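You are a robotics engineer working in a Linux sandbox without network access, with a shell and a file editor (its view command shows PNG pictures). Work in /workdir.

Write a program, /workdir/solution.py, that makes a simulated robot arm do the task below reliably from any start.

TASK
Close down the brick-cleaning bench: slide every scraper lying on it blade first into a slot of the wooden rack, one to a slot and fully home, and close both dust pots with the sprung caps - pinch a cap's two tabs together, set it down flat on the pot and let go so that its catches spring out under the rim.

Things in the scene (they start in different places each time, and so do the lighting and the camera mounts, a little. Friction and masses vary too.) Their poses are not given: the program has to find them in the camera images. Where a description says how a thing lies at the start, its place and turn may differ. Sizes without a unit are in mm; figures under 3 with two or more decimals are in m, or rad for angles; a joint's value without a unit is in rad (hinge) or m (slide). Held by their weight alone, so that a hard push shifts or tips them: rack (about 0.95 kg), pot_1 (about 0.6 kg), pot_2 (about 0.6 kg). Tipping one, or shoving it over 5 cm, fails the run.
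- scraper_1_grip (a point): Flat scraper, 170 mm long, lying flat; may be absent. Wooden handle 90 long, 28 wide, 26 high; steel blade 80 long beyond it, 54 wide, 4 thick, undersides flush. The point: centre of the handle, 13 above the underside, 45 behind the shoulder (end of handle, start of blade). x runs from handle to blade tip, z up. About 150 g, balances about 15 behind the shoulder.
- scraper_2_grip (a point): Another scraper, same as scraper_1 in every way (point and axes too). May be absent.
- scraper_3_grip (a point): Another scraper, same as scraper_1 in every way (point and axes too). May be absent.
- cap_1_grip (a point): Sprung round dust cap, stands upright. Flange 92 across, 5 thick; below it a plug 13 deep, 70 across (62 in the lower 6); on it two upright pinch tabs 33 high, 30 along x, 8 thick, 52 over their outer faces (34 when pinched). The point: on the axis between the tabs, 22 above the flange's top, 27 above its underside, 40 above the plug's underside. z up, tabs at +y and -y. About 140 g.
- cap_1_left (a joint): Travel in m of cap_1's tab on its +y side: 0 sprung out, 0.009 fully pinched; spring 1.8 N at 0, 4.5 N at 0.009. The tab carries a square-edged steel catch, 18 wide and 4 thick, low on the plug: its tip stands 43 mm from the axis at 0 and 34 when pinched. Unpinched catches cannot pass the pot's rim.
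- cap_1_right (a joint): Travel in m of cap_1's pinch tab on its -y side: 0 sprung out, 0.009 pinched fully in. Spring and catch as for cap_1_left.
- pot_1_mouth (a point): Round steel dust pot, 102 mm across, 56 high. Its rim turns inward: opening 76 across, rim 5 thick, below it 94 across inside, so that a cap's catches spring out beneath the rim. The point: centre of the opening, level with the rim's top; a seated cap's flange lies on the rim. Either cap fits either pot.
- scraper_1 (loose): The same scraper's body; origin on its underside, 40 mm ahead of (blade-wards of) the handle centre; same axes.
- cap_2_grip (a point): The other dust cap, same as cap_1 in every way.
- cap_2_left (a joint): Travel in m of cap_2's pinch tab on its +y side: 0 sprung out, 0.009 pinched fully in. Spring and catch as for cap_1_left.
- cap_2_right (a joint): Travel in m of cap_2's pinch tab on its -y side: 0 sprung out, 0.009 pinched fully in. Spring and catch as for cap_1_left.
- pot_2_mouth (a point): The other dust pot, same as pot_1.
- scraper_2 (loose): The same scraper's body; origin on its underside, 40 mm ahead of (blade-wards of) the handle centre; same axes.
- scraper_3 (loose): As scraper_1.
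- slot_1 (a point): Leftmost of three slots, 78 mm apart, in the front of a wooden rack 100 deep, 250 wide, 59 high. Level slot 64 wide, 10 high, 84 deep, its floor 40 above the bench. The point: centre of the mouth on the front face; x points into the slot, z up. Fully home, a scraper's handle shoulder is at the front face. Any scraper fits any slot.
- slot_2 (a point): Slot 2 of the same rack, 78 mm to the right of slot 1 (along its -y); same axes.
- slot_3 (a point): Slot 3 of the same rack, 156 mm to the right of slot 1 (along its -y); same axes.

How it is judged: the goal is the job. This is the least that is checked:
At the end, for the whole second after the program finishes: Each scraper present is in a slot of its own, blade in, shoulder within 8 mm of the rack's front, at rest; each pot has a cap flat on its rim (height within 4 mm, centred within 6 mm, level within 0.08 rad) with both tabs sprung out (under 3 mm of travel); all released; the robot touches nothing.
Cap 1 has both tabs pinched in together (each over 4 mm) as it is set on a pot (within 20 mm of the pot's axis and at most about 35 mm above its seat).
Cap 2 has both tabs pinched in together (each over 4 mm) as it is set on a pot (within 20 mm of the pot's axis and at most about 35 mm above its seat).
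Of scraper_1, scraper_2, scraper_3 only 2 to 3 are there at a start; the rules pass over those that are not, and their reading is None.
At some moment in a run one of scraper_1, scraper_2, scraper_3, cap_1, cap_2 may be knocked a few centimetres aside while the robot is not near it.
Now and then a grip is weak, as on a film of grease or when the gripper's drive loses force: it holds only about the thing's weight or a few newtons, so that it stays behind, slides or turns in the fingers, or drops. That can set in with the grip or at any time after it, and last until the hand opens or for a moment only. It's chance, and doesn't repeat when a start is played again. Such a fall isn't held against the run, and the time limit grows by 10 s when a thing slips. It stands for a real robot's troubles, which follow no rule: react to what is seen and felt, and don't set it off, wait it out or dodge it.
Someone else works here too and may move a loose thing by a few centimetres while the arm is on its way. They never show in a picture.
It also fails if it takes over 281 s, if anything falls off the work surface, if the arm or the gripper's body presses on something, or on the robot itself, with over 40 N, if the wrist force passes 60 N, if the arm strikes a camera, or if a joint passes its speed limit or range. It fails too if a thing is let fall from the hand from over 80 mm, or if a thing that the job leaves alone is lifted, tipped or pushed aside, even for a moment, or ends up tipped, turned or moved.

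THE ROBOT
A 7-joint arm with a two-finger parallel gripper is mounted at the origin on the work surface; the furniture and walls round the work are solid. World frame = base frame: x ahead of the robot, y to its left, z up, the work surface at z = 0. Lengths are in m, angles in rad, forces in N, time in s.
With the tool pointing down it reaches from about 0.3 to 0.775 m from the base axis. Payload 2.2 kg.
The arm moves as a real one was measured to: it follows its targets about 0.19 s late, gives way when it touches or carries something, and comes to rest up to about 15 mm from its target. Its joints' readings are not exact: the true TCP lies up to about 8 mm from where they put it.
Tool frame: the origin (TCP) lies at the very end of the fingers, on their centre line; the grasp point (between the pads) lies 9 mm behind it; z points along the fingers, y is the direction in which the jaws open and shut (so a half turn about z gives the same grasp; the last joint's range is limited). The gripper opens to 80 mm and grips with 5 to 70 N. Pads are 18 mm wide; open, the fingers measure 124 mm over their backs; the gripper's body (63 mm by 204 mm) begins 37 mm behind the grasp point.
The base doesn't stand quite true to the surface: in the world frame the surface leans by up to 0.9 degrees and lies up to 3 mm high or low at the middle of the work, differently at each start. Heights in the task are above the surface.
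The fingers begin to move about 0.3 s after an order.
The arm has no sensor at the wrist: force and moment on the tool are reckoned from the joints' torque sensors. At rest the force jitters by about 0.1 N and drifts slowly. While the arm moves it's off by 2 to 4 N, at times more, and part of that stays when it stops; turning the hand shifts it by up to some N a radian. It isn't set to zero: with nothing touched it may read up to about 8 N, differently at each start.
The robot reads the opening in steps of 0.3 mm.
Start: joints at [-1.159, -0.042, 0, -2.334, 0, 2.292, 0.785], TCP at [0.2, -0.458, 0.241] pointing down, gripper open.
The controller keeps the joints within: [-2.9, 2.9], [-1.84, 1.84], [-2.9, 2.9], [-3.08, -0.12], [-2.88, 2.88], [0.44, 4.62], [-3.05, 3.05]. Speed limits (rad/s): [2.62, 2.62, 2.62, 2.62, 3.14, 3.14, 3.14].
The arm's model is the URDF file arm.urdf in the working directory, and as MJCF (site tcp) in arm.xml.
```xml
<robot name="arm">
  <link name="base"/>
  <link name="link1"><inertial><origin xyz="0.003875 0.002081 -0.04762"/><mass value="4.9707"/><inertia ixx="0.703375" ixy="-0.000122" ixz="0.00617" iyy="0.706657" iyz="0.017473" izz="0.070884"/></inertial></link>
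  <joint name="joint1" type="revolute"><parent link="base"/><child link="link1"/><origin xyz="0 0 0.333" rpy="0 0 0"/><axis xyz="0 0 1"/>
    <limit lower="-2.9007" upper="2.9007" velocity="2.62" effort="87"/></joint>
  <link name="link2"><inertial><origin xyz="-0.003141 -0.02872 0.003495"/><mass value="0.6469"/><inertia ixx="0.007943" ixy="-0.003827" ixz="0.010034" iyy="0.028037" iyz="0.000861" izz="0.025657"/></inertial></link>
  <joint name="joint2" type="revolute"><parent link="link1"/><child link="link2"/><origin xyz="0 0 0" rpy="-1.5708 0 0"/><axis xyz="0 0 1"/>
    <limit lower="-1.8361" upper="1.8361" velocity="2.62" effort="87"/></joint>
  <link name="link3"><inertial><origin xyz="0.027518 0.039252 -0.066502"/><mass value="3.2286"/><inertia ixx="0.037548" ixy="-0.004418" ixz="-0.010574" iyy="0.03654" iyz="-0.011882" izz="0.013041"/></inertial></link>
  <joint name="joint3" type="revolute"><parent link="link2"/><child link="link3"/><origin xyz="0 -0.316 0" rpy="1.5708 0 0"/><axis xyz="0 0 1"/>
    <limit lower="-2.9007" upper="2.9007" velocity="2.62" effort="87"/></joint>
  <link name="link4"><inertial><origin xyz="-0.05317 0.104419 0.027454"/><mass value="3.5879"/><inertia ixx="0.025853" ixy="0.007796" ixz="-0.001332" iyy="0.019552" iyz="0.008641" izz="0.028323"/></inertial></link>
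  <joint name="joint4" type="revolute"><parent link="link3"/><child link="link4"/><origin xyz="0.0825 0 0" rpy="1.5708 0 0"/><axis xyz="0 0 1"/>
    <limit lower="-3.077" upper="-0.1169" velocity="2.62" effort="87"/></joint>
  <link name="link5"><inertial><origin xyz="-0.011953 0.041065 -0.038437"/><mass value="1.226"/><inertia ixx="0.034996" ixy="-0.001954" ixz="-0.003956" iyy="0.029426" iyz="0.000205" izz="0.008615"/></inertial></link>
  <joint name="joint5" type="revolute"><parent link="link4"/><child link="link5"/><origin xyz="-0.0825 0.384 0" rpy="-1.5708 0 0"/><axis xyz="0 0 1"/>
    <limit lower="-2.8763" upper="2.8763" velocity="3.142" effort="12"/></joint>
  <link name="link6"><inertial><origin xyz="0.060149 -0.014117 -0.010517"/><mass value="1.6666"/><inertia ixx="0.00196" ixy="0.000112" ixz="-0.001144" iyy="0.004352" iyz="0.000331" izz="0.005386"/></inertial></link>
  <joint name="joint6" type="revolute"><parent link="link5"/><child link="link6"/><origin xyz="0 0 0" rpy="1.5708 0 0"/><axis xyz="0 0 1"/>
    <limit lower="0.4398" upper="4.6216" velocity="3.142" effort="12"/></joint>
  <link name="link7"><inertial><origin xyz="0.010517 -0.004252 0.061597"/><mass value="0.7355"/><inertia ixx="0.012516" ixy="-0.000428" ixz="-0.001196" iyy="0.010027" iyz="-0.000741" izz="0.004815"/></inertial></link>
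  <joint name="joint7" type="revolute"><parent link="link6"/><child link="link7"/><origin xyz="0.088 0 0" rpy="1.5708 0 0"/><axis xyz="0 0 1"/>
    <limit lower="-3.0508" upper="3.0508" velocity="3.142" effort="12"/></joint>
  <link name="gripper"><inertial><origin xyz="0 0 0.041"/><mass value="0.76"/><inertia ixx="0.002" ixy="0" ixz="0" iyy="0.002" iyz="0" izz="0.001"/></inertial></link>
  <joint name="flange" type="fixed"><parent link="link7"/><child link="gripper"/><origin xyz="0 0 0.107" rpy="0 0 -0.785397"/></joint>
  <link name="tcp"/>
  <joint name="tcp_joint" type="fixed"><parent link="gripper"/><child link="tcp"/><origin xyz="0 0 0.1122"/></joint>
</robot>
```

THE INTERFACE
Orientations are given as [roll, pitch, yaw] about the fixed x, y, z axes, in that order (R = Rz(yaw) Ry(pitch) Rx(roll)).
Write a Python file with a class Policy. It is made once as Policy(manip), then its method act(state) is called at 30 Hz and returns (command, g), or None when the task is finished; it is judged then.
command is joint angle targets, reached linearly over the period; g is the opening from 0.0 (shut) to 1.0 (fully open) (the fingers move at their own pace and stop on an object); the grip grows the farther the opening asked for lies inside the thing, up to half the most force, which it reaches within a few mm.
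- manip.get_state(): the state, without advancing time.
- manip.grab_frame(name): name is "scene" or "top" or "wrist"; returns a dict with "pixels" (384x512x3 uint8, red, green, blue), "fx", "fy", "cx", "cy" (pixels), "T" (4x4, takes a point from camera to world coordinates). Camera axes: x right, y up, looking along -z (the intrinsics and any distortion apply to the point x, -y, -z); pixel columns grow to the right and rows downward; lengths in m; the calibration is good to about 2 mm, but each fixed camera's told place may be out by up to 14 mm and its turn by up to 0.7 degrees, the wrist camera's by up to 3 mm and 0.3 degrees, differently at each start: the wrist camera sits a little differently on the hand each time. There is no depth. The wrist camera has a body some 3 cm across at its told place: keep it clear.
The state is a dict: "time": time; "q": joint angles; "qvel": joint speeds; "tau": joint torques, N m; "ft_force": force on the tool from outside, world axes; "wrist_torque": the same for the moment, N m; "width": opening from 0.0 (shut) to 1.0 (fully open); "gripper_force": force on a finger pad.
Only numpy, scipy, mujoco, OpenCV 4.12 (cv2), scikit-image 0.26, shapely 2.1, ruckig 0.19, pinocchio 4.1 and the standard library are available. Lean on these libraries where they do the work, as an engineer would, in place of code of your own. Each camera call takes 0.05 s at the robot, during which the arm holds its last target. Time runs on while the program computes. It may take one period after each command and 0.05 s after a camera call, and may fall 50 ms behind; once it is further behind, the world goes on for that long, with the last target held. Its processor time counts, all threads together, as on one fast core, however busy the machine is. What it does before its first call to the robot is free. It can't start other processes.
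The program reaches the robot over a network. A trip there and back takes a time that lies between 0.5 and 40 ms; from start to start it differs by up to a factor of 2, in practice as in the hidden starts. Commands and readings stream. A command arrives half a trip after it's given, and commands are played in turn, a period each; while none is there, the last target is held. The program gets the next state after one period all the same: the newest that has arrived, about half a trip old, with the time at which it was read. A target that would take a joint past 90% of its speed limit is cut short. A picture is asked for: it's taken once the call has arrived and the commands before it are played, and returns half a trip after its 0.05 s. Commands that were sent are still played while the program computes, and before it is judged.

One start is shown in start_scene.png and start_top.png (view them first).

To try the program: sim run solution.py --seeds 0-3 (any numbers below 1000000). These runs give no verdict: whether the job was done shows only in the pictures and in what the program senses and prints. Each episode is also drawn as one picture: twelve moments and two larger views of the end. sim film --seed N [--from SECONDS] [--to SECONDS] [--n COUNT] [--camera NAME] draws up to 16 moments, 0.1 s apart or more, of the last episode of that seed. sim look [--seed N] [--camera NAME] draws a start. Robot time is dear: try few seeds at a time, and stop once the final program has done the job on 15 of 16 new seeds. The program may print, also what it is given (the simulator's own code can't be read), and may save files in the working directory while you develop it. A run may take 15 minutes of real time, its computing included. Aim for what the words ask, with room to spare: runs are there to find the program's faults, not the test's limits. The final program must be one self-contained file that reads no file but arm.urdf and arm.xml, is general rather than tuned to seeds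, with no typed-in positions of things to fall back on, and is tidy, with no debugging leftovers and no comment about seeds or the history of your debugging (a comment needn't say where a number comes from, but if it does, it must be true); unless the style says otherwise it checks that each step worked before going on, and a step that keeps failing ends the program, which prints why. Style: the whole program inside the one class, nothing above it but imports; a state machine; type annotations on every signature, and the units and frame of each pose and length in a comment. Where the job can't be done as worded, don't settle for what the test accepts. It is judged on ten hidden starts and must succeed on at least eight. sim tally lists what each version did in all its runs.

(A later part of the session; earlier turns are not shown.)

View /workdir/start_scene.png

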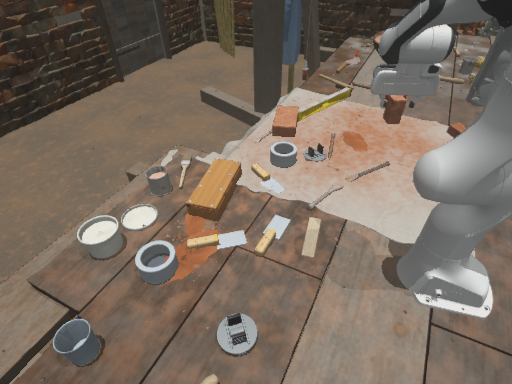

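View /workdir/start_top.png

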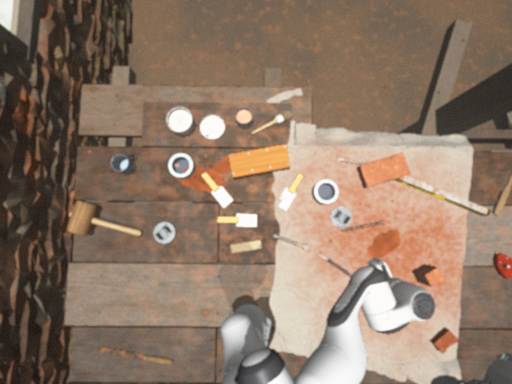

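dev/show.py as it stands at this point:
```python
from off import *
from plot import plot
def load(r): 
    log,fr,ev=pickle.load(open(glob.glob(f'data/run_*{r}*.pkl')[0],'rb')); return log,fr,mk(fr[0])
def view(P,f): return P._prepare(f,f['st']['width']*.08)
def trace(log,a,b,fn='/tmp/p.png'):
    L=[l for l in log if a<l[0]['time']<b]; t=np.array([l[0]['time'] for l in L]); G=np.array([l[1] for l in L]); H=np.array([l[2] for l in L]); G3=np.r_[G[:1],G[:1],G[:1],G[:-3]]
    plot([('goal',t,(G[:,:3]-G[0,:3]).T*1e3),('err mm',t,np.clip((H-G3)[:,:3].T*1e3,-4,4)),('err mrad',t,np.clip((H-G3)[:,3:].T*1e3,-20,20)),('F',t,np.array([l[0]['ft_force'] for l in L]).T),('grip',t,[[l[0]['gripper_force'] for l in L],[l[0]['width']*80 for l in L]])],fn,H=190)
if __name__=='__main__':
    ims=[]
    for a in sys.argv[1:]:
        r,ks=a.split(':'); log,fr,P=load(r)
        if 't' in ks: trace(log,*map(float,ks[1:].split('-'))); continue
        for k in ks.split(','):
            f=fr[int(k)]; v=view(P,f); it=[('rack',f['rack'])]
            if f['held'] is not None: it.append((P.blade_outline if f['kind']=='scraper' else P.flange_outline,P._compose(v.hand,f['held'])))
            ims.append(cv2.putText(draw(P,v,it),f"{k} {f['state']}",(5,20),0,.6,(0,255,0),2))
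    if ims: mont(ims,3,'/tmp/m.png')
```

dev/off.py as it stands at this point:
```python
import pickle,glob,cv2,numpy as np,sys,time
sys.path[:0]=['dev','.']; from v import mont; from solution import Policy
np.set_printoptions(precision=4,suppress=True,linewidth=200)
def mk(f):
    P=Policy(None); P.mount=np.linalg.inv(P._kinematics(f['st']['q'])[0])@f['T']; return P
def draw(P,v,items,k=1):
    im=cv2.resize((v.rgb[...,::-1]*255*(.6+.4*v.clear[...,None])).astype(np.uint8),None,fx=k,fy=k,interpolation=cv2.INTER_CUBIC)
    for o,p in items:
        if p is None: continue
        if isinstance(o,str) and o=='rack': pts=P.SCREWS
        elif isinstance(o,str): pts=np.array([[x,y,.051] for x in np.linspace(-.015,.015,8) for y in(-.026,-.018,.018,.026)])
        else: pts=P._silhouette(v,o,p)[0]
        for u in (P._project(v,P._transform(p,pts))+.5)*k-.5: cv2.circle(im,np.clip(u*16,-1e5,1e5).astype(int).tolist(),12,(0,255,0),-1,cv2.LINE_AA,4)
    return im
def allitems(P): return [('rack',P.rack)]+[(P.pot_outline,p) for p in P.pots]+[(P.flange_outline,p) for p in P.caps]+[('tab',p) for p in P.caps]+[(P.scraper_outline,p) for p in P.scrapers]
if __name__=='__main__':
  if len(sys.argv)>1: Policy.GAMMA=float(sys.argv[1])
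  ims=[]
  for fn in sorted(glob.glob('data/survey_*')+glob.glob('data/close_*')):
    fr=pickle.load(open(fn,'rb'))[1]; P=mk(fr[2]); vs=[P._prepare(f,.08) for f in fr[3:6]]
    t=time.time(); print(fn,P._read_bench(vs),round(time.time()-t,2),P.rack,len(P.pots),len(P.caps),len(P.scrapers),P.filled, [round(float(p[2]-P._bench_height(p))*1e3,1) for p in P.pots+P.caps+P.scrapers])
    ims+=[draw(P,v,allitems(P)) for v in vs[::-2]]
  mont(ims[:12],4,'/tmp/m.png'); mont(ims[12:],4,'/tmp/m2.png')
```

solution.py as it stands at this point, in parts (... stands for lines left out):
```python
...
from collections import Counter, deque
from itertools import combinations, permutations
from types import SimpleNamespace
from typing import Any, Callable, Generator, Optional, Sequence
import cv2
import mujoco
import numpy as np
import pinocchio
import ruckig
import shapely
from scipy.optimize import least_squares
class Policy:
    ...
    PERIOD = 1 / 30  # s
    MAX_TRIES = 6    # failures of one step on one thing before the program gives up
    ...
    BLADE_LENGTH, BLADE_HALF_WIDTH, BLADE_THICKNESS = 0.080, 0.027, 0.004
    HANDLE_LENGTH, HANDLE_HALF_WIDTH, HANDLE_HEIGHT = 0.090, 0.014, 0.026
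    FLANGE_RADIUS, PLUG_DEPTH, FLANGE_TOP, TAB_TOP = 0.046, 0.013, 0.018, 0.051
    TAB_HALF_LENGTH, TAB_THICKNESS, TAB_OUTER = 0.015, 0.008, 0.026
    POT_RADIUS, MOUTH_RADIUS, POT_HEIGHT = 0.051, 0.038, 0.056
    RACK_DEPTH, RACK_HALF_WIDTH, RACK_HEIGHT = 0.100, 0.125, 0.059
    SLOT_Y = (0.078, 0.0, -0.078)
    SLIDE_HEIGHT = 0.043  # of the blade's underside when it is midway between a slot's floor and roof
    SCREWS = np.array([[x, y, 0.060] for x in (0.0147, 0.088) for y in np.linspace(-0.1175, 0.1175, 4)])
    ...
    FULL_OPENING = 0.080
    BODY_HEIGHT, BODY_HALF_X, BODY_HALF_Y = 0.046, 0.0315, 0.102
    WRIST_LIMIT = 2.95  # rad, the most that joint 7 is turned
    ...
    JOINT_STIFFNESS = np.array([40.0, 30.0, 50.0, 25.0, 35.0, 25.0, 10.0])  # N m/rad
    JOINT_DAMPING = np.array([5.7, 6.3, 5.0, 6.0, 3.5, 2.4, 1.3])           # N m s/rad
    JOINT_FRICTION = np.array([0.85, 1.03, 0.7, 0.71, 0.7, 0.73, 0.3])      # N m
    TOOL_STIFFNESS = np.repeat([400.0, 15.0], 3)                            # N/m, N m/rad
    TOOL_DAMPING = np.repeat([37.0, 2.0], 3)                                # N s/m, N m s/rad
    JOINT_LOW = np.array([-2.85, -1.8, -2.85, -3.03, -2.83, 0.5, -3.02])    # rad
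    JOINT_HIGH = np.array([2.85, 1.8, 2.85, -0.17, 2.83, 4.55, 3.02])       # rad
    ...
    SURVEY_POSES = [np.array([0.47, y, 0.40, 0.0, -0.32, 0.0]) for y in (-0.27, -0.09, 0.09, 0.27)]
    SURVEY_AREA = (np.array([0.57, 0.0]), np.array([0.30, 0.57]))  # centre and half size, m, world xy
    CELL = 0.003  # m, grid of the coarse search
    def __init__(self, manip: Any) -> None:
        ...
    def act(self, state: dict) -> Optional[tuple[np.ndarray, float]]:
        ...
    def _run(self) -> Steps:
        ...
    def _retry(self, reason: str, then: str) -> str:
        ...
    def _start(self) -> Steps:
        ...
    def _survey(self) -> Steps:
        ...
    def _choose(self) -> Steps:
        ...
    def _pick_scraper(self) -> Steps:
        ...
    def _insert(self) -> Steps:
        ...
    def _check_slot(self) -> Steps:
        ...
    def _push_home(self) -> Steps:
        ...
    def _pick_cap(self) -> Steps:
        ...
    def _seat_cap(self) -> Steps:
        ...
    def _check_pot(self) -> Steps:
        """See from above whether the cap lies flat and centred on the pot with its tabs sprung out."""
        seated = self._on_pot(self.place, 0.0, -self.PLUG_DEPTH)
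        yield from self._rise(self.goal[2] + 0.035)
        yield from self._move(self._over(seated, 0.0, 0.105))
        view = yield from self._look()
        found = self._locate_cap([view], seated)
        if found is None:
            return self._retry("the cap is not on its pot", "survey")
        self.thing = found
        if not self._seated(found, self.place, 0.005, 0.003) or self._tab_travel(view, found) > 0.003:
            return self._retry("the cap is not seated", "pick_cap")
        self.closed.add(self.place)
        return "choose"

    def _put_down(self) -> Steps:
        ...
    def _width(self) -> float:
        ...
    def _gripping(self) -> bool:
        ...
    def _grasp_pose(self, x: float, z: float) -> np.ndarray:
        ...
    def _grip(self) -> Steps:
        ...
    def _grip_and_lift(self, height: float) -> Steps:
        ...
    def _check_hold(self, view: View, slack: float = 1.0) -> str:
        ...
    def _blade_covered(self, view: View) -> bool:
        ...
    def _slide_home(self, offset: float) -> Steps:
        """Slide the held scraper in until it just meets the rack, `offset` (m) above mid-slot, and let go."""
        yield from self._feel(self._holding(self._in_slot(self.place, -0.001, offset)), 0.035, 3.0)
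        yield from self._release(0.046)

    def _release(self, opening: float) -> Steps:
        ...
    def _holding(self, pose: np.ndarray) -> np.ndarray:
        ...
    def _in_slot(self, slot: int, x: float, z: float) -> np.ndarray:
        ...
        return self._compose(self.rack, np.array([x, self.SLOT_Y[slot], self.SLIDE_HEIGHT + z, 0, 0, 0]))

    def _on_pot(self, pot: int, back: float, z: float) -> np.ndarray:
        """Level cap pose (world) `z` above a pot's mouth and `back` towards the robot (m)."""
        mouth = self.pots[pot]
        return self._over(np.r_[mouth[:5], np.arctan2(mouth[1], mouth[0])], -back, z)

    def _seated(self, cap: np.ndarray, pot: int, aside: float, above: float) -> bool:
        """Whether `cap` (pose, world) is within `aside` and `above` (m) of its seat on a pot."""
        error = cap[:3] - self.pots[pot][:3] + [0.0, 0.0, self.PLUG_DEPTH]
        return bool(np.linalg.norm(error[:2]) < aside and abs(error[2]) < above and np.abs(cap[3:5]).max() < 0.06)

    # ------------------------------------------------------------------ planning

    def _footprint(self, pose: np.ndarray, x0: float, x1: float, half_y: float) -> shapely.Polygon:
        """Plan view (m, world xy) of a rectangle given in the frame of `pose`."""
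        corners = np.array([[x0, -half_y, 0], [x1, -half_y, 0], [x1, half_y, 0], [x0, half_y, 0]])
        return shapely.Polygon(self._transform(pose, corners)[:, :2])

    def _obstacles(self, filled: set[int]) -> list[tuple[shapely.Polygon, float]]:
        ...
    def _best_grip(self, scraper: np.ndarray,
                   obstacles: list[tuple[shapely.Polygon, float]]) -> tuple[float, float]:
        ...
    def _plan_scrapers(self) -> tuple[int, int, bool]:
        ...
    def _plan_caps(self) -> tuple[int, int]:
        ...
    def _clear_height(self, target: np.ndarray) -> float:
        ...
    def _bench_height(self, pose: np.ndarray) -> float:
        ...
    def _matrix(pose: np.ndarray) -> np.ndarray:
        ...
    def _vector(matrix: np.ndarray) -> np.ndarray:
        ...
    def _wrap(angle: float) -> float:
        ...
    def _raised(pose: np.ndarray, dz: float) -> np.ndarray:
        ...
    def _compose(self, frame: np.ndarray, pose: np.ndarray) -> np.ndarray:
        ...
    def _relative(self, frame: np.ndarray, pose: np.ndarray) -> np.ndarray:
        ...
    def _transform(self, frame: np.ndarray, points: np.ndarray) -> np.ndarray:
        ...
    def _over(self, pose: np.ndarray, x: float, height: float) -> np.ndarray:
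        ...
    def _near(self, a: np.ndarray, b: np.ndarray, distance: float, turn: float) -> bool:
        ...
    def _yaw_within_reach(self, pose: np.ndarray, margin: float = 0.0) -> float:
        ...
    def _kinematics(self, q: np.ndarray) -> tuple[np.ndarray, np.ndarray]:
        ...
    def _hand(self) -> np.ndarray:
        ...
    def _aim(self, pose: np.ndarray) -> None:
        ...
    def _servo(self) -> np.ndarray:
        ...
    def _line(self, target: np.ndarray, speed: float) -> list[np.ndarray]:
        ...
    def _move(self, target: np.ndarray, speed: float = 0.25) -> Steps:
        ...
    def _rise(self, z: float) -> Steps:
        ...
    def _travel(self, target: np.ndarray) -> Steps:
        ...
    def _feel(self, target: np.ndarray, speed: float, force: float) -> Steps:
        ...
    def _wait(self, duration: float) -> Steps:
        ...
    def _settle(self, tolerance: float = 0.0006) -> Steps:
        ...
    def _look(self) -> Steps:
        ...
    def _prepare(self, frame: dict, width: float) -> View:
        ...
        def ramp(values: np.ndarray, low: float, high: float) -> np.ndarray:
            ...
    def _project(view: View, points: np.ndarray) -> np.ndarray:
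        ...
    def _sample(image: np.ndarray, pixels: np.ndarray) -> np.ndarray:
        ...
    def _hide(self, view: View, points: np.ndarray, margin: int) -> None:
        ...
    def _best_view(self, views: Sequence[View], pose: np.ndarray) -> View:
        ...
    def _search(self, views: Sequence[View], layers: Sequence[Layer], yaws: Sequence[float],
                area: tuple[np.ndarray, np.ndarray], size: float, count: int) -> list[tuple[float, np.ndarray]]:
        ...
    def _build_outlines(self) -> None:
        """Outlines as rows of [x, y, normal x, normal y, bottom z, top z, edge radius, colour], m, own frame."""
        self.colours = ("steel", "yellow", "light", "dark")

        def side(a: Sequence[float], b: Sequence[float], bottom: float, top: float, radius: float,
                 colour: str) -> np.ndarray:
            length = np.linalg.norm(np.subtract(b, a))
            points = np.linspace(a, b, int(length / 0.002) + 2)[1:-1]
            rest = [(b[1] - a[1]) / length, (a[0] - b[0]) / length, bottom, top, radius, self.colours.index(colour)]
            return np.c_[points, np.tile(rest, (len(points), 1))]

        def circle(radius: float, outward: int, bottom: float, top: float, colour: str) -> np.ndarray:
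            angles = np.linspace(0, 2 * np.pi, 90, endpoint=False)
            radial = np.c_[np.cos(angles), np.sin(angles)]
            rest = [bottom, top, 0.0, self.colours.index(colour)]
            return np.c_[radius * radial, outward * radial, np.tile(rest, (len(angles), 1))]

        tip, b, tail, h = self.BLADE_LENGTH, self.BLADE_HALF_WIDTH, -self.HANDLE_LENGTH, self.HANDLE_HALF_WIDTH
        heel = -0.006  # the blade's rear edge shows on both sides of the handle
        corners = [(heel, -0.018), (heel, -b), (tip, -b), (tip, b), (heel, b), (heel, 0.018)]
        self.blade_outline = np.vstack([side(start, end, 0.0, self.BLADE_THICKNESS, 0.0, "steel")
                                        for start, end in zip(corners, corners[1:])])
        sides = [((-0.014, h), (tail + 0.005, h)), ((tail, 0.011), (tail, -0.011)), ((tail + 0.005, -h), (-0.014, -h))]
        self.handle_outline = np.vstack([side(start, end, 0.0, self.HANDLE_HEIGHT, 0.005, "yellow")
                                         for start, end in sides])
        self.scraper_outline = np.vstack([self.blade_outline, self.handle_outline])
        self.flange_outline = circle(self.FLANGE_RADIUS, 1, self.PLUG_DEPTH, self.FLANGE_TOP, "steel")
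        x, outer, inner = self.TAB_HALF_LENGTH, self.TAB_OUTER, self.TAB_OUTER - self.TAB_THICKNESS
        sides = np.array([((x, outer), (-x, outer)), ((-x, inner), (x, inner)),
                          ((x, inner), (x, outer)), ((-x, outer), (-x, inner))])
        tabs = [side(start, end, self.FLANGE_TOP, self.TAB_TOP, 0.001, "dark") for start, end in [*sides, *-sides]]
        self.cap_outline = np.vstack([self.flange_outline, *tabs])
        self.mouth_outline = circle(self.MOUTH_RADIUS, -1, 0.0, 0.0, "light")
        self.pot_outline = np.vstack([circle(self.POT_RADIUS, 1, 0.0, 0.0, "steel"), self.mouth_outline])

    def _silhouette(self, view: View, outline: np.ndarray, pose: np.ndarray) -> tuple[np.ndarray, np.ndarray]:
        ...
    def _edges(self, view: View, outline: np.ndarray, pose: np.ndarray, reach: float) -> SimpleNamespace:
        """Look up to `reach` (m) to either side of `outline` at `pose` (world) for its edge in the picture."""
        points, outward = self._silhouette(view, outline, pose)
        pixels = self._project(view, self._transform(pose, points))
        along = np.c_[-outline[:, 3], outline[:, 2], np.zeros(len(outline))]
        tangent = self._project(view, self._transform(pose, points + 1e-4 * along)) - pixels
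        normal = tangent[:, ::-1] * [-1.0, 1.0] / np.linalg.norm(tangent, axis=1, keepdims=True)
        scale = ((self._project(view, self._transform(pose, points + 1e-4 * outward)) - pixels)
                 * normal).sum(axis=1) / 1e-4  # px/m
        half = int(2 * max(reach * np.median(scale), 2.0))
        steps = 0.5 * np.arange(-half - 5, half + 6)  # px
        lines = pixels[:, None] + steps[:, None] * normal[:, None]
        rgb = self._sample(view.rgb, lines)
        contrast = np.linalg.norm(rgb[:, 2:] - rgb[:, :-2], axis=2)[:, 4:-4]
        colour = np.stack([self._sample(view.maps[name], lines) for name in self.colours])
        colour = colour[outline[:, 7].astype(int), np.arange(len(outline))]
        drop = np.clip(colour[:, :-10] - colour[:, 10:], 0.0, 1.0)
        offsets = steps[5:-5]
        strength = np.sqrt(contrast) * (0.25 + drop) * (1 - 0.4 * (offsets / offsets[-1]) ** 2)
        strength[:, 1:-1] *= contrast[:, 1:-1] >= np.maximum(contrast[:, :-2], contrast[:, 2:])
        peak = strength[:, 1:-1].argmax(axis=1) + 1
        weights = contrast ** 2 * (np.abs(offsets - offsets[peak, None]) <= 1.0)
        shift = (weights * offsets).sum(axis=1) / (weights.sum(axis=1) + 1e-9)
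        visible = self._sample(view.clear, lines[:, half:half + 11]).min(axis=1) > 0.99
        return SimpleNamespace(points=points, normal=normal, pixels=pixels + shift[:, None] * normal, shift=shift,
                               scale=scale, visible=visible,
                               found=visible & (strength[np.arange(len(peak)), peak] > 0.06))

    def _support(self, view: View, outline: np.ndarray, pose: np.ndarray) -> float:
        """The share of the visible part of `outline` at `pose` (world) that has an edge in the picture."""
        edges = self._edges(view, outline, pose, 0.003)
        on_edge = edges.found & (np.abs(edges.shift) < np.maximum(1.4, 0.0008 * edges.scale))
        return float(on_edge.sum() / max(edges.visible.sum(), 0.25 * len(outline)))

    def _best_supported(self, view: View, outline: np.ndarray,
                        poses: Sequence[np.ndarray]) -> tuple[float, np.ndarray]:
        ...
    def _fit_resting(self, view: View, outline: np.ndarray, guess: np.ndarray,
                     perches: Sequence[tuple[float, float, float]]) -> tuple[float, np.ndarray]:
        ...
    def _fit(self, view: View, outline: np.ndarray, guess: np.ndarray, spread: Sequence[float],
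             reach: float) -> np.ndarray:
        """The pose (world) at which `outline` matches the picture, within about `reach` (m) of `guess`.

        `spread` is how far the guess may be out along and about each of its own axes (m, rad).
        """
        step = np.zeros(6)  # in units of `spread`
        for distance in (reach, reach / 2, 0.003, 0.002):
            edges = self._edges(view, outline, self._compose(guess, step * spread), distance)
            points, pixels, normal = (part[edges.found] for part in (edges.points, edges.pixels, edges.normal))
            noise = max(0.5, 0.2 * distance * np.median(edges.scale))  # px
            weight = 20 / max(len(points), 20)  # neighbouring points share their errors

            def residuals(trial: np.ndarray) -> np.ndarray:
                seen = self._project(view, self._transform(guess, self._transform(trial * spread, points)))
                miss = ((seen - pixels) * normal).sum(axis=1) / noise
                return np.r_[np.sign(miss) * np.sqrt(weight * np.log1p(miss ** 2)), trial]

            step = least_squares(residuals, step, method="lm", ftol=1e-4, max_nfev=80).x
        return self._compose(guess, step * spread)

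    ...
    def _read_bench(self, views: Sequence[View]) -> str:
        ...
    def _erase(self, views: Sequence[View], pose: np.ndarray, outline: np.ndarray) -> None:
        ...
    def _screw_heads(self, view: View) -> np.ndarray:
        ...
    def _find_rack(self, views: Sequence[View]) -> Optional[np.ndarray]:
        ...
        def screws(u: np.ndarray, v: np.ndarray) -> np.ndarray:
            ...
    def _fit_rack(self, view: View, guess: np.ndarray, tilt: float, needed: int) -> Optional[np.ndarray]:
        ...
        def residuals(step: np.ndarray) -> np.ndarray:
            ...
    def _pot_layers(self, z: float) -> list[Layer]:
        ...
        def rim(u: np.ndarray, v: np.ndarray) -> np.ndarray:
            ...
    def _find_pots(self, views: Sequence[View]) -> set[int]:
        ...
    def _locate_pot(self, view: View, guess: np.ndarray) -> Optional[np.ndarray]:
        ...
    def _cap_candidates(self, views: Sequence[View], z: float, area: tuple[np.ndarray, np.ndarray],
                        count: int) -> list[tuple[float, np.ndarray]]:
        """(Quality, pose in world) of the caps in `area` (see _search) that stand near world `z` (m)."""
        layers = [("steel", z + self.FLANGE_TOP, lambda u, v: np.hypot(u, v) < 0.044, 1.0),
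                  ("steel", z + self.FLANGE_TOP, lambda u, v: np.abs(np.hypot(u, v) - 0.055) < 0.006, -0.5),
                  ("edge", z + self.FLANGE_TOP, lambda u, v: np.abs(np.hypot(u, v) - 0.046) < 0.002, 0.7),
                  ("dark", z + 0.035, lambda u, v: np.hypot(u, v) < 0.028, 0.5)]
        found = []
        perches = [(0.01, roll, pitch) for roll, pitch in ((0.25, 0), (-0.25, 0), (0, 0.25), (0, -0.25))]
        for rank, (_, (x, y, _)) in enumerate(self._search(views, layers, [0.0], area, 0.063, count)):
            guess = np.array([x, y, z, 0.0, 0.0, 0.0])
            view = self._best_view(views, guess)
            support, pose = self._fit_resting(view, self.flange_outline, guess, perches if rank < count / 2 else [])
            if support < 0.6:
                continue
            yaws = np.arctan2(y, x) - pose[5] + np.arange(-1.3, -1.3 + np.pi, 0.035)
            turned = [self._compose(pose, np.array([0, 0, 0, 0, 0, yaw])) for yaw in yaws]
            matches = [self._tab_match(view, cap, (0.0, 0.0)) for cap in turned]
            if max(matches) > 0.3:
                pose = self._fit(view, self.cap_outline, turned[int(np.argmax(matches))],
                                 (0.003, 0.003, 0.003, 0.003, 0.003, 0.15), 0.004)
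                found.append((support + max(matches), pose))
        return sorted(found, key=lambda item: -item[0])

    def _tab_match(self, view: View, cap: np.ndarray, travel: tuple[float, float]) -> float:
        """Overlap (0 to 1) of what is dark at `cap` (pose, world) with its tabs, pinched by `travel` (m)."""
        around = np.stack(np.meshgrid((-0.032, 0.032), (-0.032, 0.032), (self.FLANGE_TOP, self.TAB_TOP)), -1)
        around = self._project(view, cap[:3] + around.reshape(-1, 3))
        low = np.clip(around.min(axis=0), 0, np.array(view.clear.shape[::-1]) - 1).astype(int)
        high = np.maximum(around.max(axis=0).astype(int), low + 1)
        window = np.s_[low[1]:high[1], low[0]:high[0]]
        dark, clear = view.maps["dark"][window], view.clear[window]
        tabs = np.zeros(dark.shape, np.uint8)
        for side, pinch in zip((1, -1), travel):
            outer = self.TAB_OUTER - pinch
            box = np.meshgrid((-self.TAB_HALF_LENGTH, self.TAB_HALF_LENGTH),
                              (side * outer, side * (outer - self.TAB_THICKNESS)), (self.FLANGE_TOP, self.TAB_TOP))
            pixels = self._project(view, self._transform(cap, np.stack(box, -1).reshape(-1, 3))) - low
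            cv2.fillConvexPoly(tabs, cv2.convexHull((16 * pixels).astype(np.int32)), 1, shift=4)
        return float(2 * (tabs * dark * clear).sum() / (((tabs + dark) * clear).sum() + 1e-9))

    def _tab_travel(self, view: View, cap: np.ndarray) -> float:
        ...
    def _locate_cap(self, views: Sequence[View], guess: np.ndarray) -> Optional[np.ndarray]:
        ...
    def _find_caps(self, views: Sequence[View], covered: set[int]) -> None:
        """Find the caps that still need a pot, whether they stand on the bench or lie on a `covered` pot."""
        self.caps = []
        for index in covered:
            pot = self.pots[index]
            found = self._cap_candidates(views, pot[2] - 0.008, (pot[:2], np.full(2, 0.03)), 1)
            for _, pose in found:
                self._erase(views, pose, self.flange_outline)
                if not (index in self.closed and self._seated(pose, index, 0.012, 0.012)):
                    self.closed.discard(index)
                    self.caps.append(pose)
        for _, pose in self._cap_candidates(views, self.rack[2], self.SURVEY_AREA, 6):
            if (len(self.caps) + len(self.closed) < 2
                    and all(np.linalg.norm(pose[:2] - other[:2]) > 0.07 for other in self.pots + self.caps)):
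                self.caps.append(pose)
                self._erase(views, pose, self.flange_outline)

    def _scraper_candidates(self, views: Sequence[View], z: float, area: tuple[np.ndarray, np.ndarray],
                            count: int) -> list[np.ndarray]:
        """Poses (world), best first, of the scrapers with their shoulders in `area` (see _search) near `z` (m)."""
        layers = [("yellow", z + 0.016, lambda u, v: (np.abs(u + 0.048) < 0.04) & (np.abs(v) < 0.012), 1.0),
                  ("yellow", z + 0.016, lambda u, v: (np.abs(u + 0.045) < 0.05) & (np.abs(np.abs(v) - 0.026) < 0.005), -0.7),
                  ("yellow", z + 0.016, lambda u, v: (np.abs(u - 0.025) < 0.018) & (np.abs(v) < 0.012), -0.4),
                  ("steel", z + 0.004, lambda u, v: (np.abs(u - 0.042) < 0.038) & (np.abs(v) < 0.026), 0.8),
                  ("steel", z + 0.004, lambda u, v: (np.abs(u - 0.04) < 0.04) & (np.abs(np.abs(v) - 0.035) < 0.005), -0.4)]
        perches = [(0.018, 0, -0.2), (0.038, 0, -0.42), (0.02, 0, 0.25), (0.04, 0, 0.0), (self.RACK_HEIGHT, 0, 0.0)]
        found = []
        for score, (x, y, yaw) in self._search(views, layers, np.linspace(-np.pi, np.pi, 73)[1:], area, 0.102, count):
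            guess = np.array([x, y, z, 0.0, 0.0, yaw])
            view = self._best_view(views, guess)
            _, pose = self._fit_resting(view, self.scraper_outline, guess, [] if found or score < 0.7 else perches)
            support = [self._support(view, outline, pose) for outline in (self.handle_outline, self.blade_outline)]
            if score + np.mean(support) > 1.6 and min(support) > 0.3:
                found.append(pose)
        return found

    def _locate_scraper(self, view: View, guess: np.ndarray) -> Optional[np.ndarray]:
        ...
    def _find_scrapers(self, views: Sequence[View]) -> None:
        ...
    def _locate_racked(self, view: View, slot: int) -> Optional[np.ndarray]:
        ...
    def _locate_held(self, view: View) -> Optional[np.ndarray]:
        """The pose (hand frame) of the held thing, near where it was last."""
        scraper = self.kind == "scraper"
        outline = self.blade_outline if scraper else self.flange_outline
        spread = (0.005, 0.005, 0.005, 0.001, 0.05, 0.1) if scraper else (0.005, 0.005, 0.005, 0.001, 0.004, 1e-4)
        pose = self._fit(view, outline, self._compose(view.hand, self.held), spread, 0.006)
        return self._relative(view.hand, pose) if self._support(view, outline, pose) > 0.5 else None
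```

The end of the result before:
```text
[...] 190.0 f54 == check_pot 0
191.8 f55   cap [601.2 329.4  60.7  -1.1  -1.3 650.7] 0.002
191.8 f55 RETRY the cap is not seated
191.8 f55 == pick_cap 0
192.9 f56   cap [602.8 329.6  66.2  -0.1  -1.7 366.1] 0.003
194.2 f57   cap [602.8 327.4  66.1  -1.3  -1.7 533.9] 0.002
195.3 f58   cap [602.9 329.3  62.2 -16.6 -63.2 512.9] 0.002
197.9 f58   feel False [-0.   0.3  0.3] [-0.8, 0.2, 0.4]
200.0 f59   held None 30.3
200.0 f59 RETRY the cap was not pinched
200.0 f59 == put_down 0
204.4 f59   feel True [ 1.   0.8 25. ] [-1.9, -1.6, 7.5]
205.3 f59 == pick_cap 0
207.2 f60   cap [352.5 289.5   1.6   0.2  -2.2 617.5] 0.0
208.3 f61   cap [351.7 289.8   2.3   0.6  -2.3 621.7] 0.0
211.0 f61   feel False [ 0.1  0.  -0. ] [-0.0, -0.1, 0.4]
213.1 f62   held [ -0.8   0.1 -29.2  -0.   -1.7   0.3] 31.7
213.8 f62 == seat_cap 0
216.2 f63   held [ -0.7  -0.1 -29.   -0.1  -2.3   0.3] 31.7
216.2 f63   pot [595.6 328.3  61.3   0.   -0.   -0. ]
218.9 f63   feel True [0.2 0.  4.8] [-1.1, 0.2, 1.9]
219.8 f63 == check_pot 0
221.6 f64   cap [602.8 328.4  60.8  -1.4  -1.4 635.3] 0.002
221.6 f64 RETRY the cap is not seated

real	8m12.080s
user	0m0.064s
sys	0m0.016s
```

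```bash
cd /workdir; python - <<'EOF'
import sys; sys.path.insert(0,'dev')
from show import *
ims=[]
for r,ks in (('217',(30,32,33)),('843',(23,25,26))):
    log,fr,P=load(r)
    ims+=[cv2.resize(fr[k]['pixels'][80:370,50:380,::-1],None,fx=1.9,fy=1.9,interpolation=cv2.INTER_CUBIC) for k in ks]
mont(ims,3,'/tmp/m.png'); trace(log,67,76)
EOF
```

View /tmp/m.png

View /tmp/p.png

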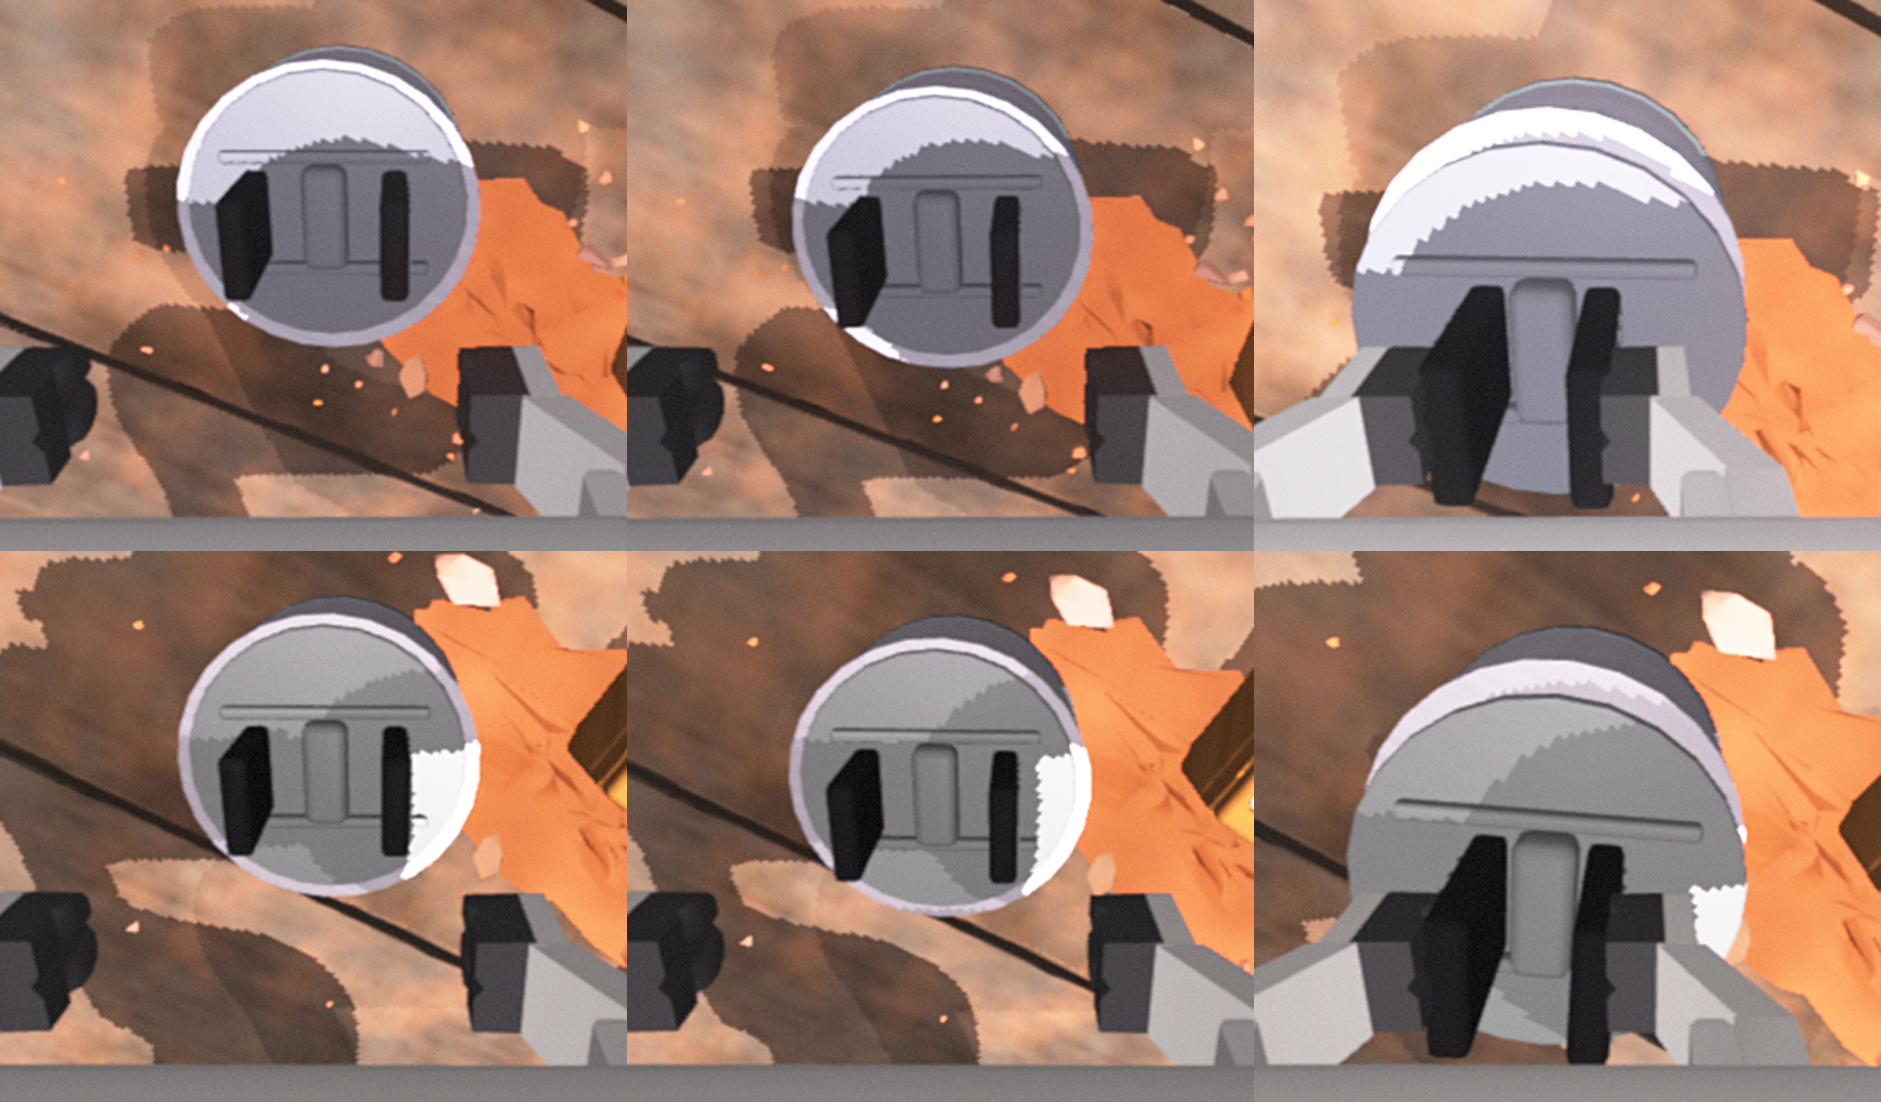

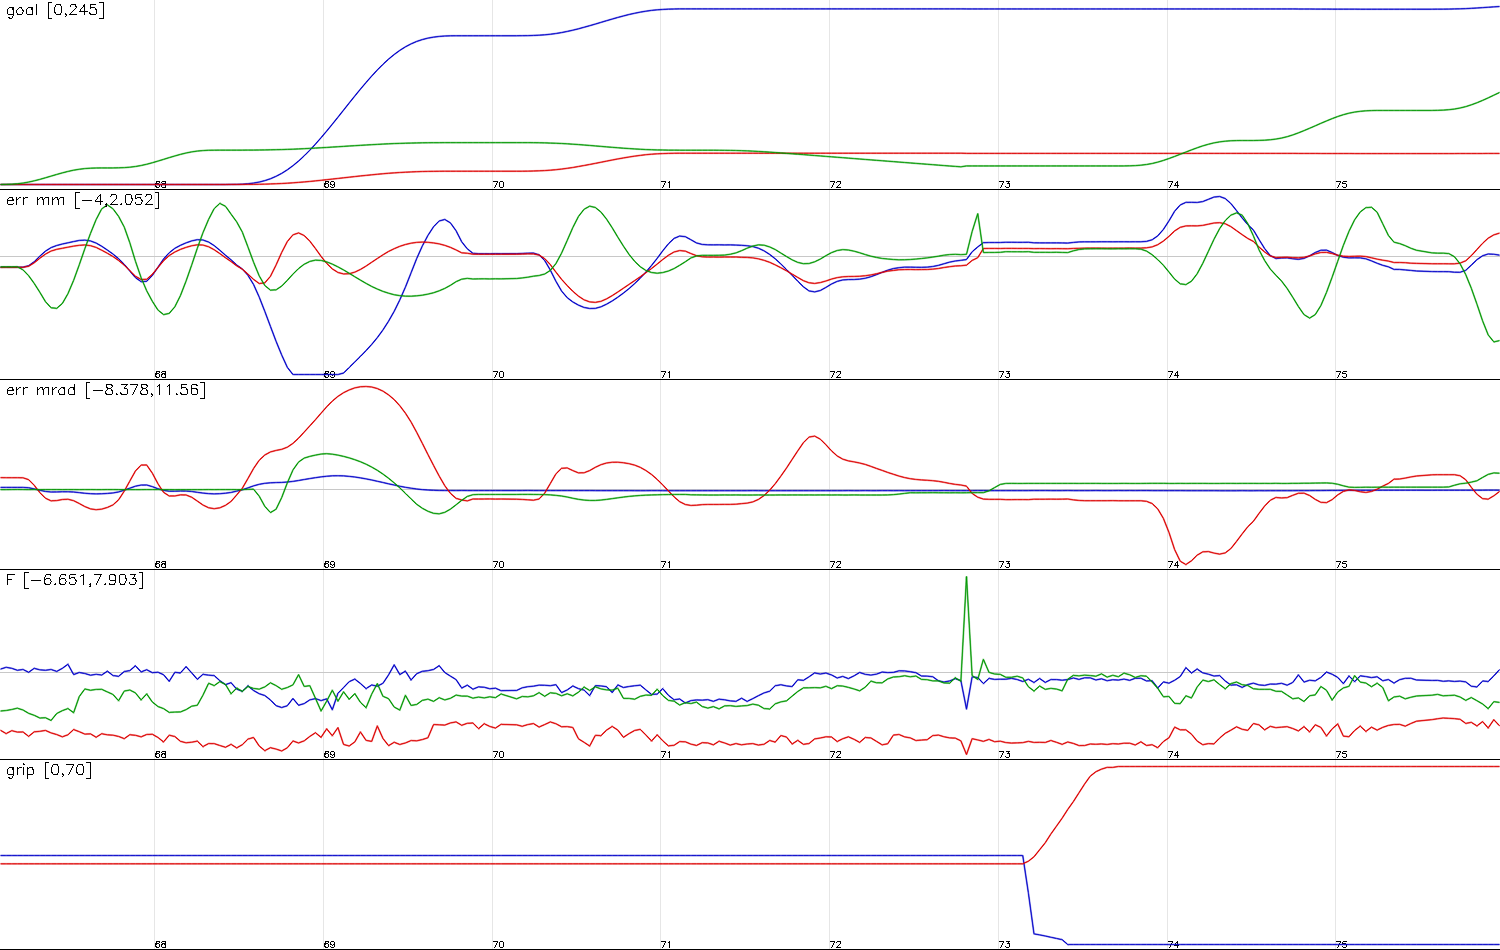

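```bash
cd /workdir; python - <<'EOF'
exec(open('dev/ed.py').read())
def between(a,b,new):
    i=s.index(a); j=s.index(b,i); rep(s[i:j],new)
between("        for rank, (_, (x, y, _)) in enumerate(self._search(views, layers, [0.0], area, 0.063","    def _tab_match",'''        for score, (x, y, _) in self._search(views, layers, [0.0], area, 0.063, count):
            guess = np.array([x, y, z, 0.0, 0.0, 0.0])
            view = self._best_view(views, guess)
            support, pose = self._fit_resting(view, self.flange_outline, guess, perches if score > 1.0 else [])
            starts = [self._turn_to_tabs(view, pose)] if support > 0.6 else []
            for pot in self.pots:  # a pot's rim is easily taken for the flange, so there the tabs go first
                if np.linalg.norm(pot[:2] - guess[:2]) < 0.03:
                    seated = self._turn_to_tabs(view, np.r_[x, y, pot[2] - self.PLUG_DEPTH, 0.0, 0.0, 0.0])
                    starts.append(self._fit(view, self.tabs_outline, seated, (0.01, 0.01, 1e-4, 1e-4, 1e-4, 0.2), 0.006))
            for start in starts:
                pose = self._fit(view, self.cap_outline, start, (0.003, 0.003, 0.003, 0.003, 0.003, 0.15), 0.0025)
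                support, match = self._support(view, self.flange_outline, pose), self._tab_match(view, pose, (0.0, 0.0))
                if support > 0.5 and match > 0.35:
                    found.append((support + 2 * self._support(view, self.tabs_outline, pose) + match, pose))
        return sorted(found, key=lambda item: -item[0])

    def _turn_to_tabs(self, view: View, cap: np.ndarray) -> np.ndarray:
        """`cap` (pose, world) turned about its axis to match its tabs, with its x away from the robot."""
        turns = np.arctan2(cap[1], cap[0]) - cap[5] + np.arange(-1.3, -1.3 + np.pi, 0.04)
        return max((self._compose(cap, np.array([0, 0, 0, 0, 0, turn])) for turn in turns),
                   key=lambda pose: self._tab_match(view, pose, (0.0, 0.0)))

''')
rep("        self.cap_outline = np.vstack([self.flange_outline, *tabs])","        self.tabs_outline = np.vstack(tabs)\n        self.cap_outline = np.vstack([self.flange_outline, self.tabs_outline])")
rep("for distance in (reach, reach / 2, 0.003, 0.002):","for distance in (reach, max(reach / 2, 0.002), 0.002, 0.002):")
rep("self._edges(view, outline, pose, 0.003)","self._edges(view, outline, pose, 0.002)")
rep("max(reach * np.median(scale), 2.0)","max(reach * np.median(scale), 3.0)")
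between("        for index in covered:","        for _, pose in self._cap_candidates(views, self.rack[2]",'''        for index in covered - self.closed:
            pot = self.pots[index]
            found = self._cap_candidates(views, pot[2] - 0.008, (pot[:2], np.full(2, 0.045)), 1)
            self.caps += [pose for _, pose in found[:1]]
''')
between("    def _seated(","    # ------------------------------------------------------------------ planning",'''    def _seated(self, view: View, cap: np.ndarray) -> bool:
        """Whether `cap` (pose, world) lies flat and centred on the chosen pot with its tabs sprung out."""
        error = cap[:3] - self._on_pot(self.place, 0.0, -self.PLUG_DEPTH)[:3]
        return bool(np.linalg.norm(error[:2]) < 0.005 and abs(error[2]) < 0.0035
                    and np.abs(cap[3:5]).max() < 0.05 and self._tab_travel(view, cap) < 0.0025)

''')
rep("not self._seated(found, self.place, 0.005, 0.003) or self._tab_travel(view, found) > 0.003","not self._seated(view, found)")
rep("self._compose(view.hand, self.held), spread, 0.006)","self._compose(view.hand, self.held), spread, 0.005 if scraper else 0.003)")
rep("self._in_slot(self.place, -0.001, offset)","self._in_slot(self.place, -0.002, offset)")
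rep("[] if found or score < 0.7 else perches","[] if found or score < 0.8 else perches")
rep("        self._cap_dummy","",0)
EOF
cat > dev/off6.py <<'EOF'
from show import *
for r in ('217','843'):
    log,fr,P=load(r)
    for k,f in enumerate(fr):
        if f['state']=='check_pot' or (f['state']=='pick_cap' and f['held'] is None and k<45):
            P.pots=f['pots']; P.place=f['place']; v=view(P,f); g=P._on_pot(P.place,0,-.013) if f['thing'][2]>.03 or f['state']=='check_pot' else f['thing']
            t=time.time(); c=P._cap_candidates([v],g[2],(g[:2],np.full(2,.06)),2); t=time.time()-t; p=c[0][1]
            print(k,f['state'],np.round([x[0] for x in c],2),np.round((p-g)*1e3,1),P._tab_travel(v,p).__round__(4),P._seated(v,p),round(P._support(v,P.flange_outline,p),2),round(t,2))
fr=pickle.load(open(glob.glob('data/close_*')[0],'rb'))[1]; P=mk(fr[2]); v=view(P,fr[29]); P.pots=[np.array([.6645,-.2418,.0569,0,0,0])]; g=P._on_pot(0,0,-.013); print([(q,p-g) for q,p in P._cap_candidates([v],g[2],(g[:2],np.full(2,.06)),2)])
EOF
python dev/off6.py; python dev/off.py
```

```text
26 pick_cap [3.74] [-2.6  1.6  0.3 -0.2 -1.4  4.7] 0.0 False 0.99 0.24
27 pick_cap [3.44] [-0.6  0.3  0.7 -0.1 -0.8  3.8] 0.0 False 0.96 0.24
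30 check_pot [3.61 2.41] [ 2.9  0.2 -1.  -0.6 -0.7  3.6] 0.0 True 0.91 0.4
31 pick_cap [3.72 2.32] [ 3.6 -0.6 -1.  -0.9 -0.5  0.6] 0.0 True 1.0 0.33
32 pick_cap [3.56 2.21] [ 2.7 -0.  -1.2 -0.6 -0.6 -1.3] 0.0 True 0.91 0.22
35 pick_cap [3.74] [  3.    1.1   3.7   0.2  -1.  -19.7] 0.0 False 1.0 0.15
36 pick_cap [3.46] [-0.8  0.2  0.5 -0.3 -1.1  0.2] 0.0 False 0.96 0.13
39 check_pot [3.62 2.11] [ 2.1 -0.3 -0.9 -0.6 -0.6 -0.2] 0.0 True 0.93 0.29
40 pick_cap [3.62 2.05] [ 2.8 -1.  -0.9 -0.9 -0.5 -6. ] 0.0 True 0.97 0.39
41 pick_cap [3.49 2.2 ] [ 1.9 -0.4 -1.  -0.4 -0.6 -1.4] 0.0 True 0.87 0.41
43 pick_cap [3.72] [  1.6   0.7   3.7  -0.5  -1.2 -56.7] 0.0 False 0.99 0.22
44 pick_cap [3.51] [-0.8  0.3  0.6  0.7 -0.5  1.5] 0.0 False 0.94 0.25
47 check_pot [3.61 2.3 ] [ 2.9  0.2 -0.8 -0.3 -0.7 -0.7] 0.0 True 0.89 0.39
55 check_pot [3.66 2.38] [ 3.1 -2.5 -1.1 -0.7 -0.8 21.8] 0.0 True 0.96 0.23
63 check_pot [3.66 2.33] [ 2.9  0.1 -0.8 -0.6 -0.7 -0.6] 0.0 True 0.91 0.22
72 check_pot [3.58 2.25] [ 2.8  0.1 -0.7 -0.5 -0.7  2. ] 0.0 True 0.87 0.24
19 pick_cap [3.85] [ 3.7 -7.9  4.4 -0.6 -1.   9.3] 0.0 False 0.97 0.13
20 pick_cap [3.21] [-0.8  0.2  0.7  1.2 -0.3 -3.4] 0.0 False 0.7 0.13
23 check_pot [3.22 2.33] [ 2.4 -0.5 -0.1  0.  -0.6 -6.2] 0.0 True 0.59 0.24
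24 pick_cap [3.39 2.17] [ 3.1 -1.2 -1.1 -0.2 -0.8 -0.4] 0.0 True 0.74 0.28
25 pick_cap [3.28 2.2 ] [ 2.2 -0.6 -0.1  0.1 -0.3 -2.1] 0.0 True 0.59 0.25
27 pick_cap [3.73] [  2.6   1.    2.9  -0.7  -1.9 -84.4] 0.0 False 0.94 0.13
28 pick_cap [3.19] [-0.8  0.1  0.6  1.  -0.3  5.4] 0.0 False 0.7 0.15
31 check_pot [3.17 2.25] [ 2.4 -0.6 -0.1 -0.1 -0.7 -7. ] 0.0 True 0.57 0.22
32 pick_cap [3.36 2.29] [  3.1  -1.1  -0.9   0.1  -0.8 -11.7] 0.0 True 0.7 0.23
33 pick_cap [3.28 2.19] [ 2.2 -0.7 -0.1  0.  -0.1 -4.3] 0.0 True 0.59 0.23
35 pick_cap [3.81] [  2.4   0.8   2.9  -0.6  -1.9 -72.5] 0.0 False 0.94 0.15
36 pick_cap [3.17] [-0.7  0.1  0.5  1.1 -0.3  3. ] 0.0 False 0.68 0.14
39 check_pot [3.16 2.13] [ 2.4 -0.5  0.   0.1 -0.6 -5.6] 0.0 True 0.56 0.25
40 pick_cap [3.32 2.22] [  3.   -1.1  -1.1  -0.3  -0.8 -14.1] 0.0 True 0.71 0.22
41 pick_cap [3.24 2.22] [ 2.2 -0.7 -0.2  0.4 -0.2 -6. ] 0.0 True 0.58 0.24
43 pick_cap [3.72] [  2.5   0.7   2.8  -0.2  -1.9 -73.1] 0.0 False 0.97 0.15
44 pick_cap [3.19] [-0.8  0.1  0.6  0.8 -0.5  4.5] 0.0 False 0.7 0.18
47 check_pot [3.19 2.29] [ 3.1 -0.1 -0.1 -0.1 -0.6 -4.9] 0.0 True 0.59 0.24
55 check_pot [3.23 2.15] [ 2.3 -0.3 -0.1  0.  -0.6 -5.4] 0.0 True 0.59 0.34
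64 check_pot [3.09 2.21] [ 2.5 -0.5 -0.1 -0.  -0.6 -4. ] 0.0 True 0.58 0.22
[(3.306225242182525, array([-0.0062,  0.001 ,  0.0115, -0.0015,  0.0004, -0.0459])), (2.658268806320882, array([-0.0065,  0.0012,  0.009 , -0.0008,  0.0004,  0.0338]))]
data/close_20898271.pkl  4.17 [ 0.6366  0.0253  0.0007 -0.0057  0.0036  0.1867] 2 2 3 set() [58.2, 51.5, -2.6, -2.3, -5.2, 3.2, -1.3]
data/survey_20956723.pkl  4.21 [ 0.626  -0.0025  0.0026 -0.001  -0.0061 -0.1625] 2 2 3 set() [50.5, 57.7, -6.3, -0.7, 3.1, 6.1, -2.5]
data/survey_20957344.pkl  2.83 [ 0.617   0.12    0.0044  0.0051 -0.0066 -0.1056] 2 2 2 set() [57.8, 52.8, -2.4, -2.0, -1.1, 0.8]
data/survey_20958561.pkl  3.66 [ 0.6173  0.0685  0.0034 -0.0022 -0.0105  0.0382] 2 2 3 set() [53.3, 58.1, -3.1, -6.1, -4.4, 8.6, -1.6]
data/survey_20958608.pkl  3.28 [ 0.6261  0.0368  0.0017 -0.0073 -0.0011  0.1617] 2 2 3 set() [57.6, 53.0, -3.0, -7.5, -1.1, -4.8, -9.7]
data/survey_20982177.pkl  2.94 [ 0.6657 -0.0241  0.006  -0.0029 -0.0009 -0.0448] 2 2 3 set() [57.8, 53.8, -6.9, -3.0, 3.6, 3.1, 1.5]
data/survey_20988569.pkl  4.26 [ 0.6194 -0.0119  0.006  -0.0005 -0.0069 -0.1043] 2 2 2 set() [57.9, 52.1, -4.1, -0.7, 4.7, 2.0]
data/survey_21001278.pkl  5.83 [ 0.6509 -0.0476  0.0032 -0.0079 -0.0022  0.1183] 2 2 2 set() [55.2, 57.6, -0.5, -5.5, -0.2, 0.6]
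data/survey_21001420.pkl  4.57 [ 0.65    0.0428  0.0007 -0.0071 -0.0028  0.1186] 2 2 2 set() [55.8, 57.7, -7.6, -1.5, 2.4, 3.3]
data/survey_21005034.pkl  6.25 [ 0.5676  0.0243  0.001  -0.0004 -0.0018 -0.1335] 2 2 3 set() [52.0, 58.5, -0.8, -4.0, 2.5, 1.5, -4.4]
data/survey_21015642.pkl  5.97 [ 0.6509 -0.0697  0.0014 -0.0113 -0.0082 -0.184 ] 2 2 2 set() [53.7, 57.9, 0.1, -5.2, 2.6, 1.7]
```

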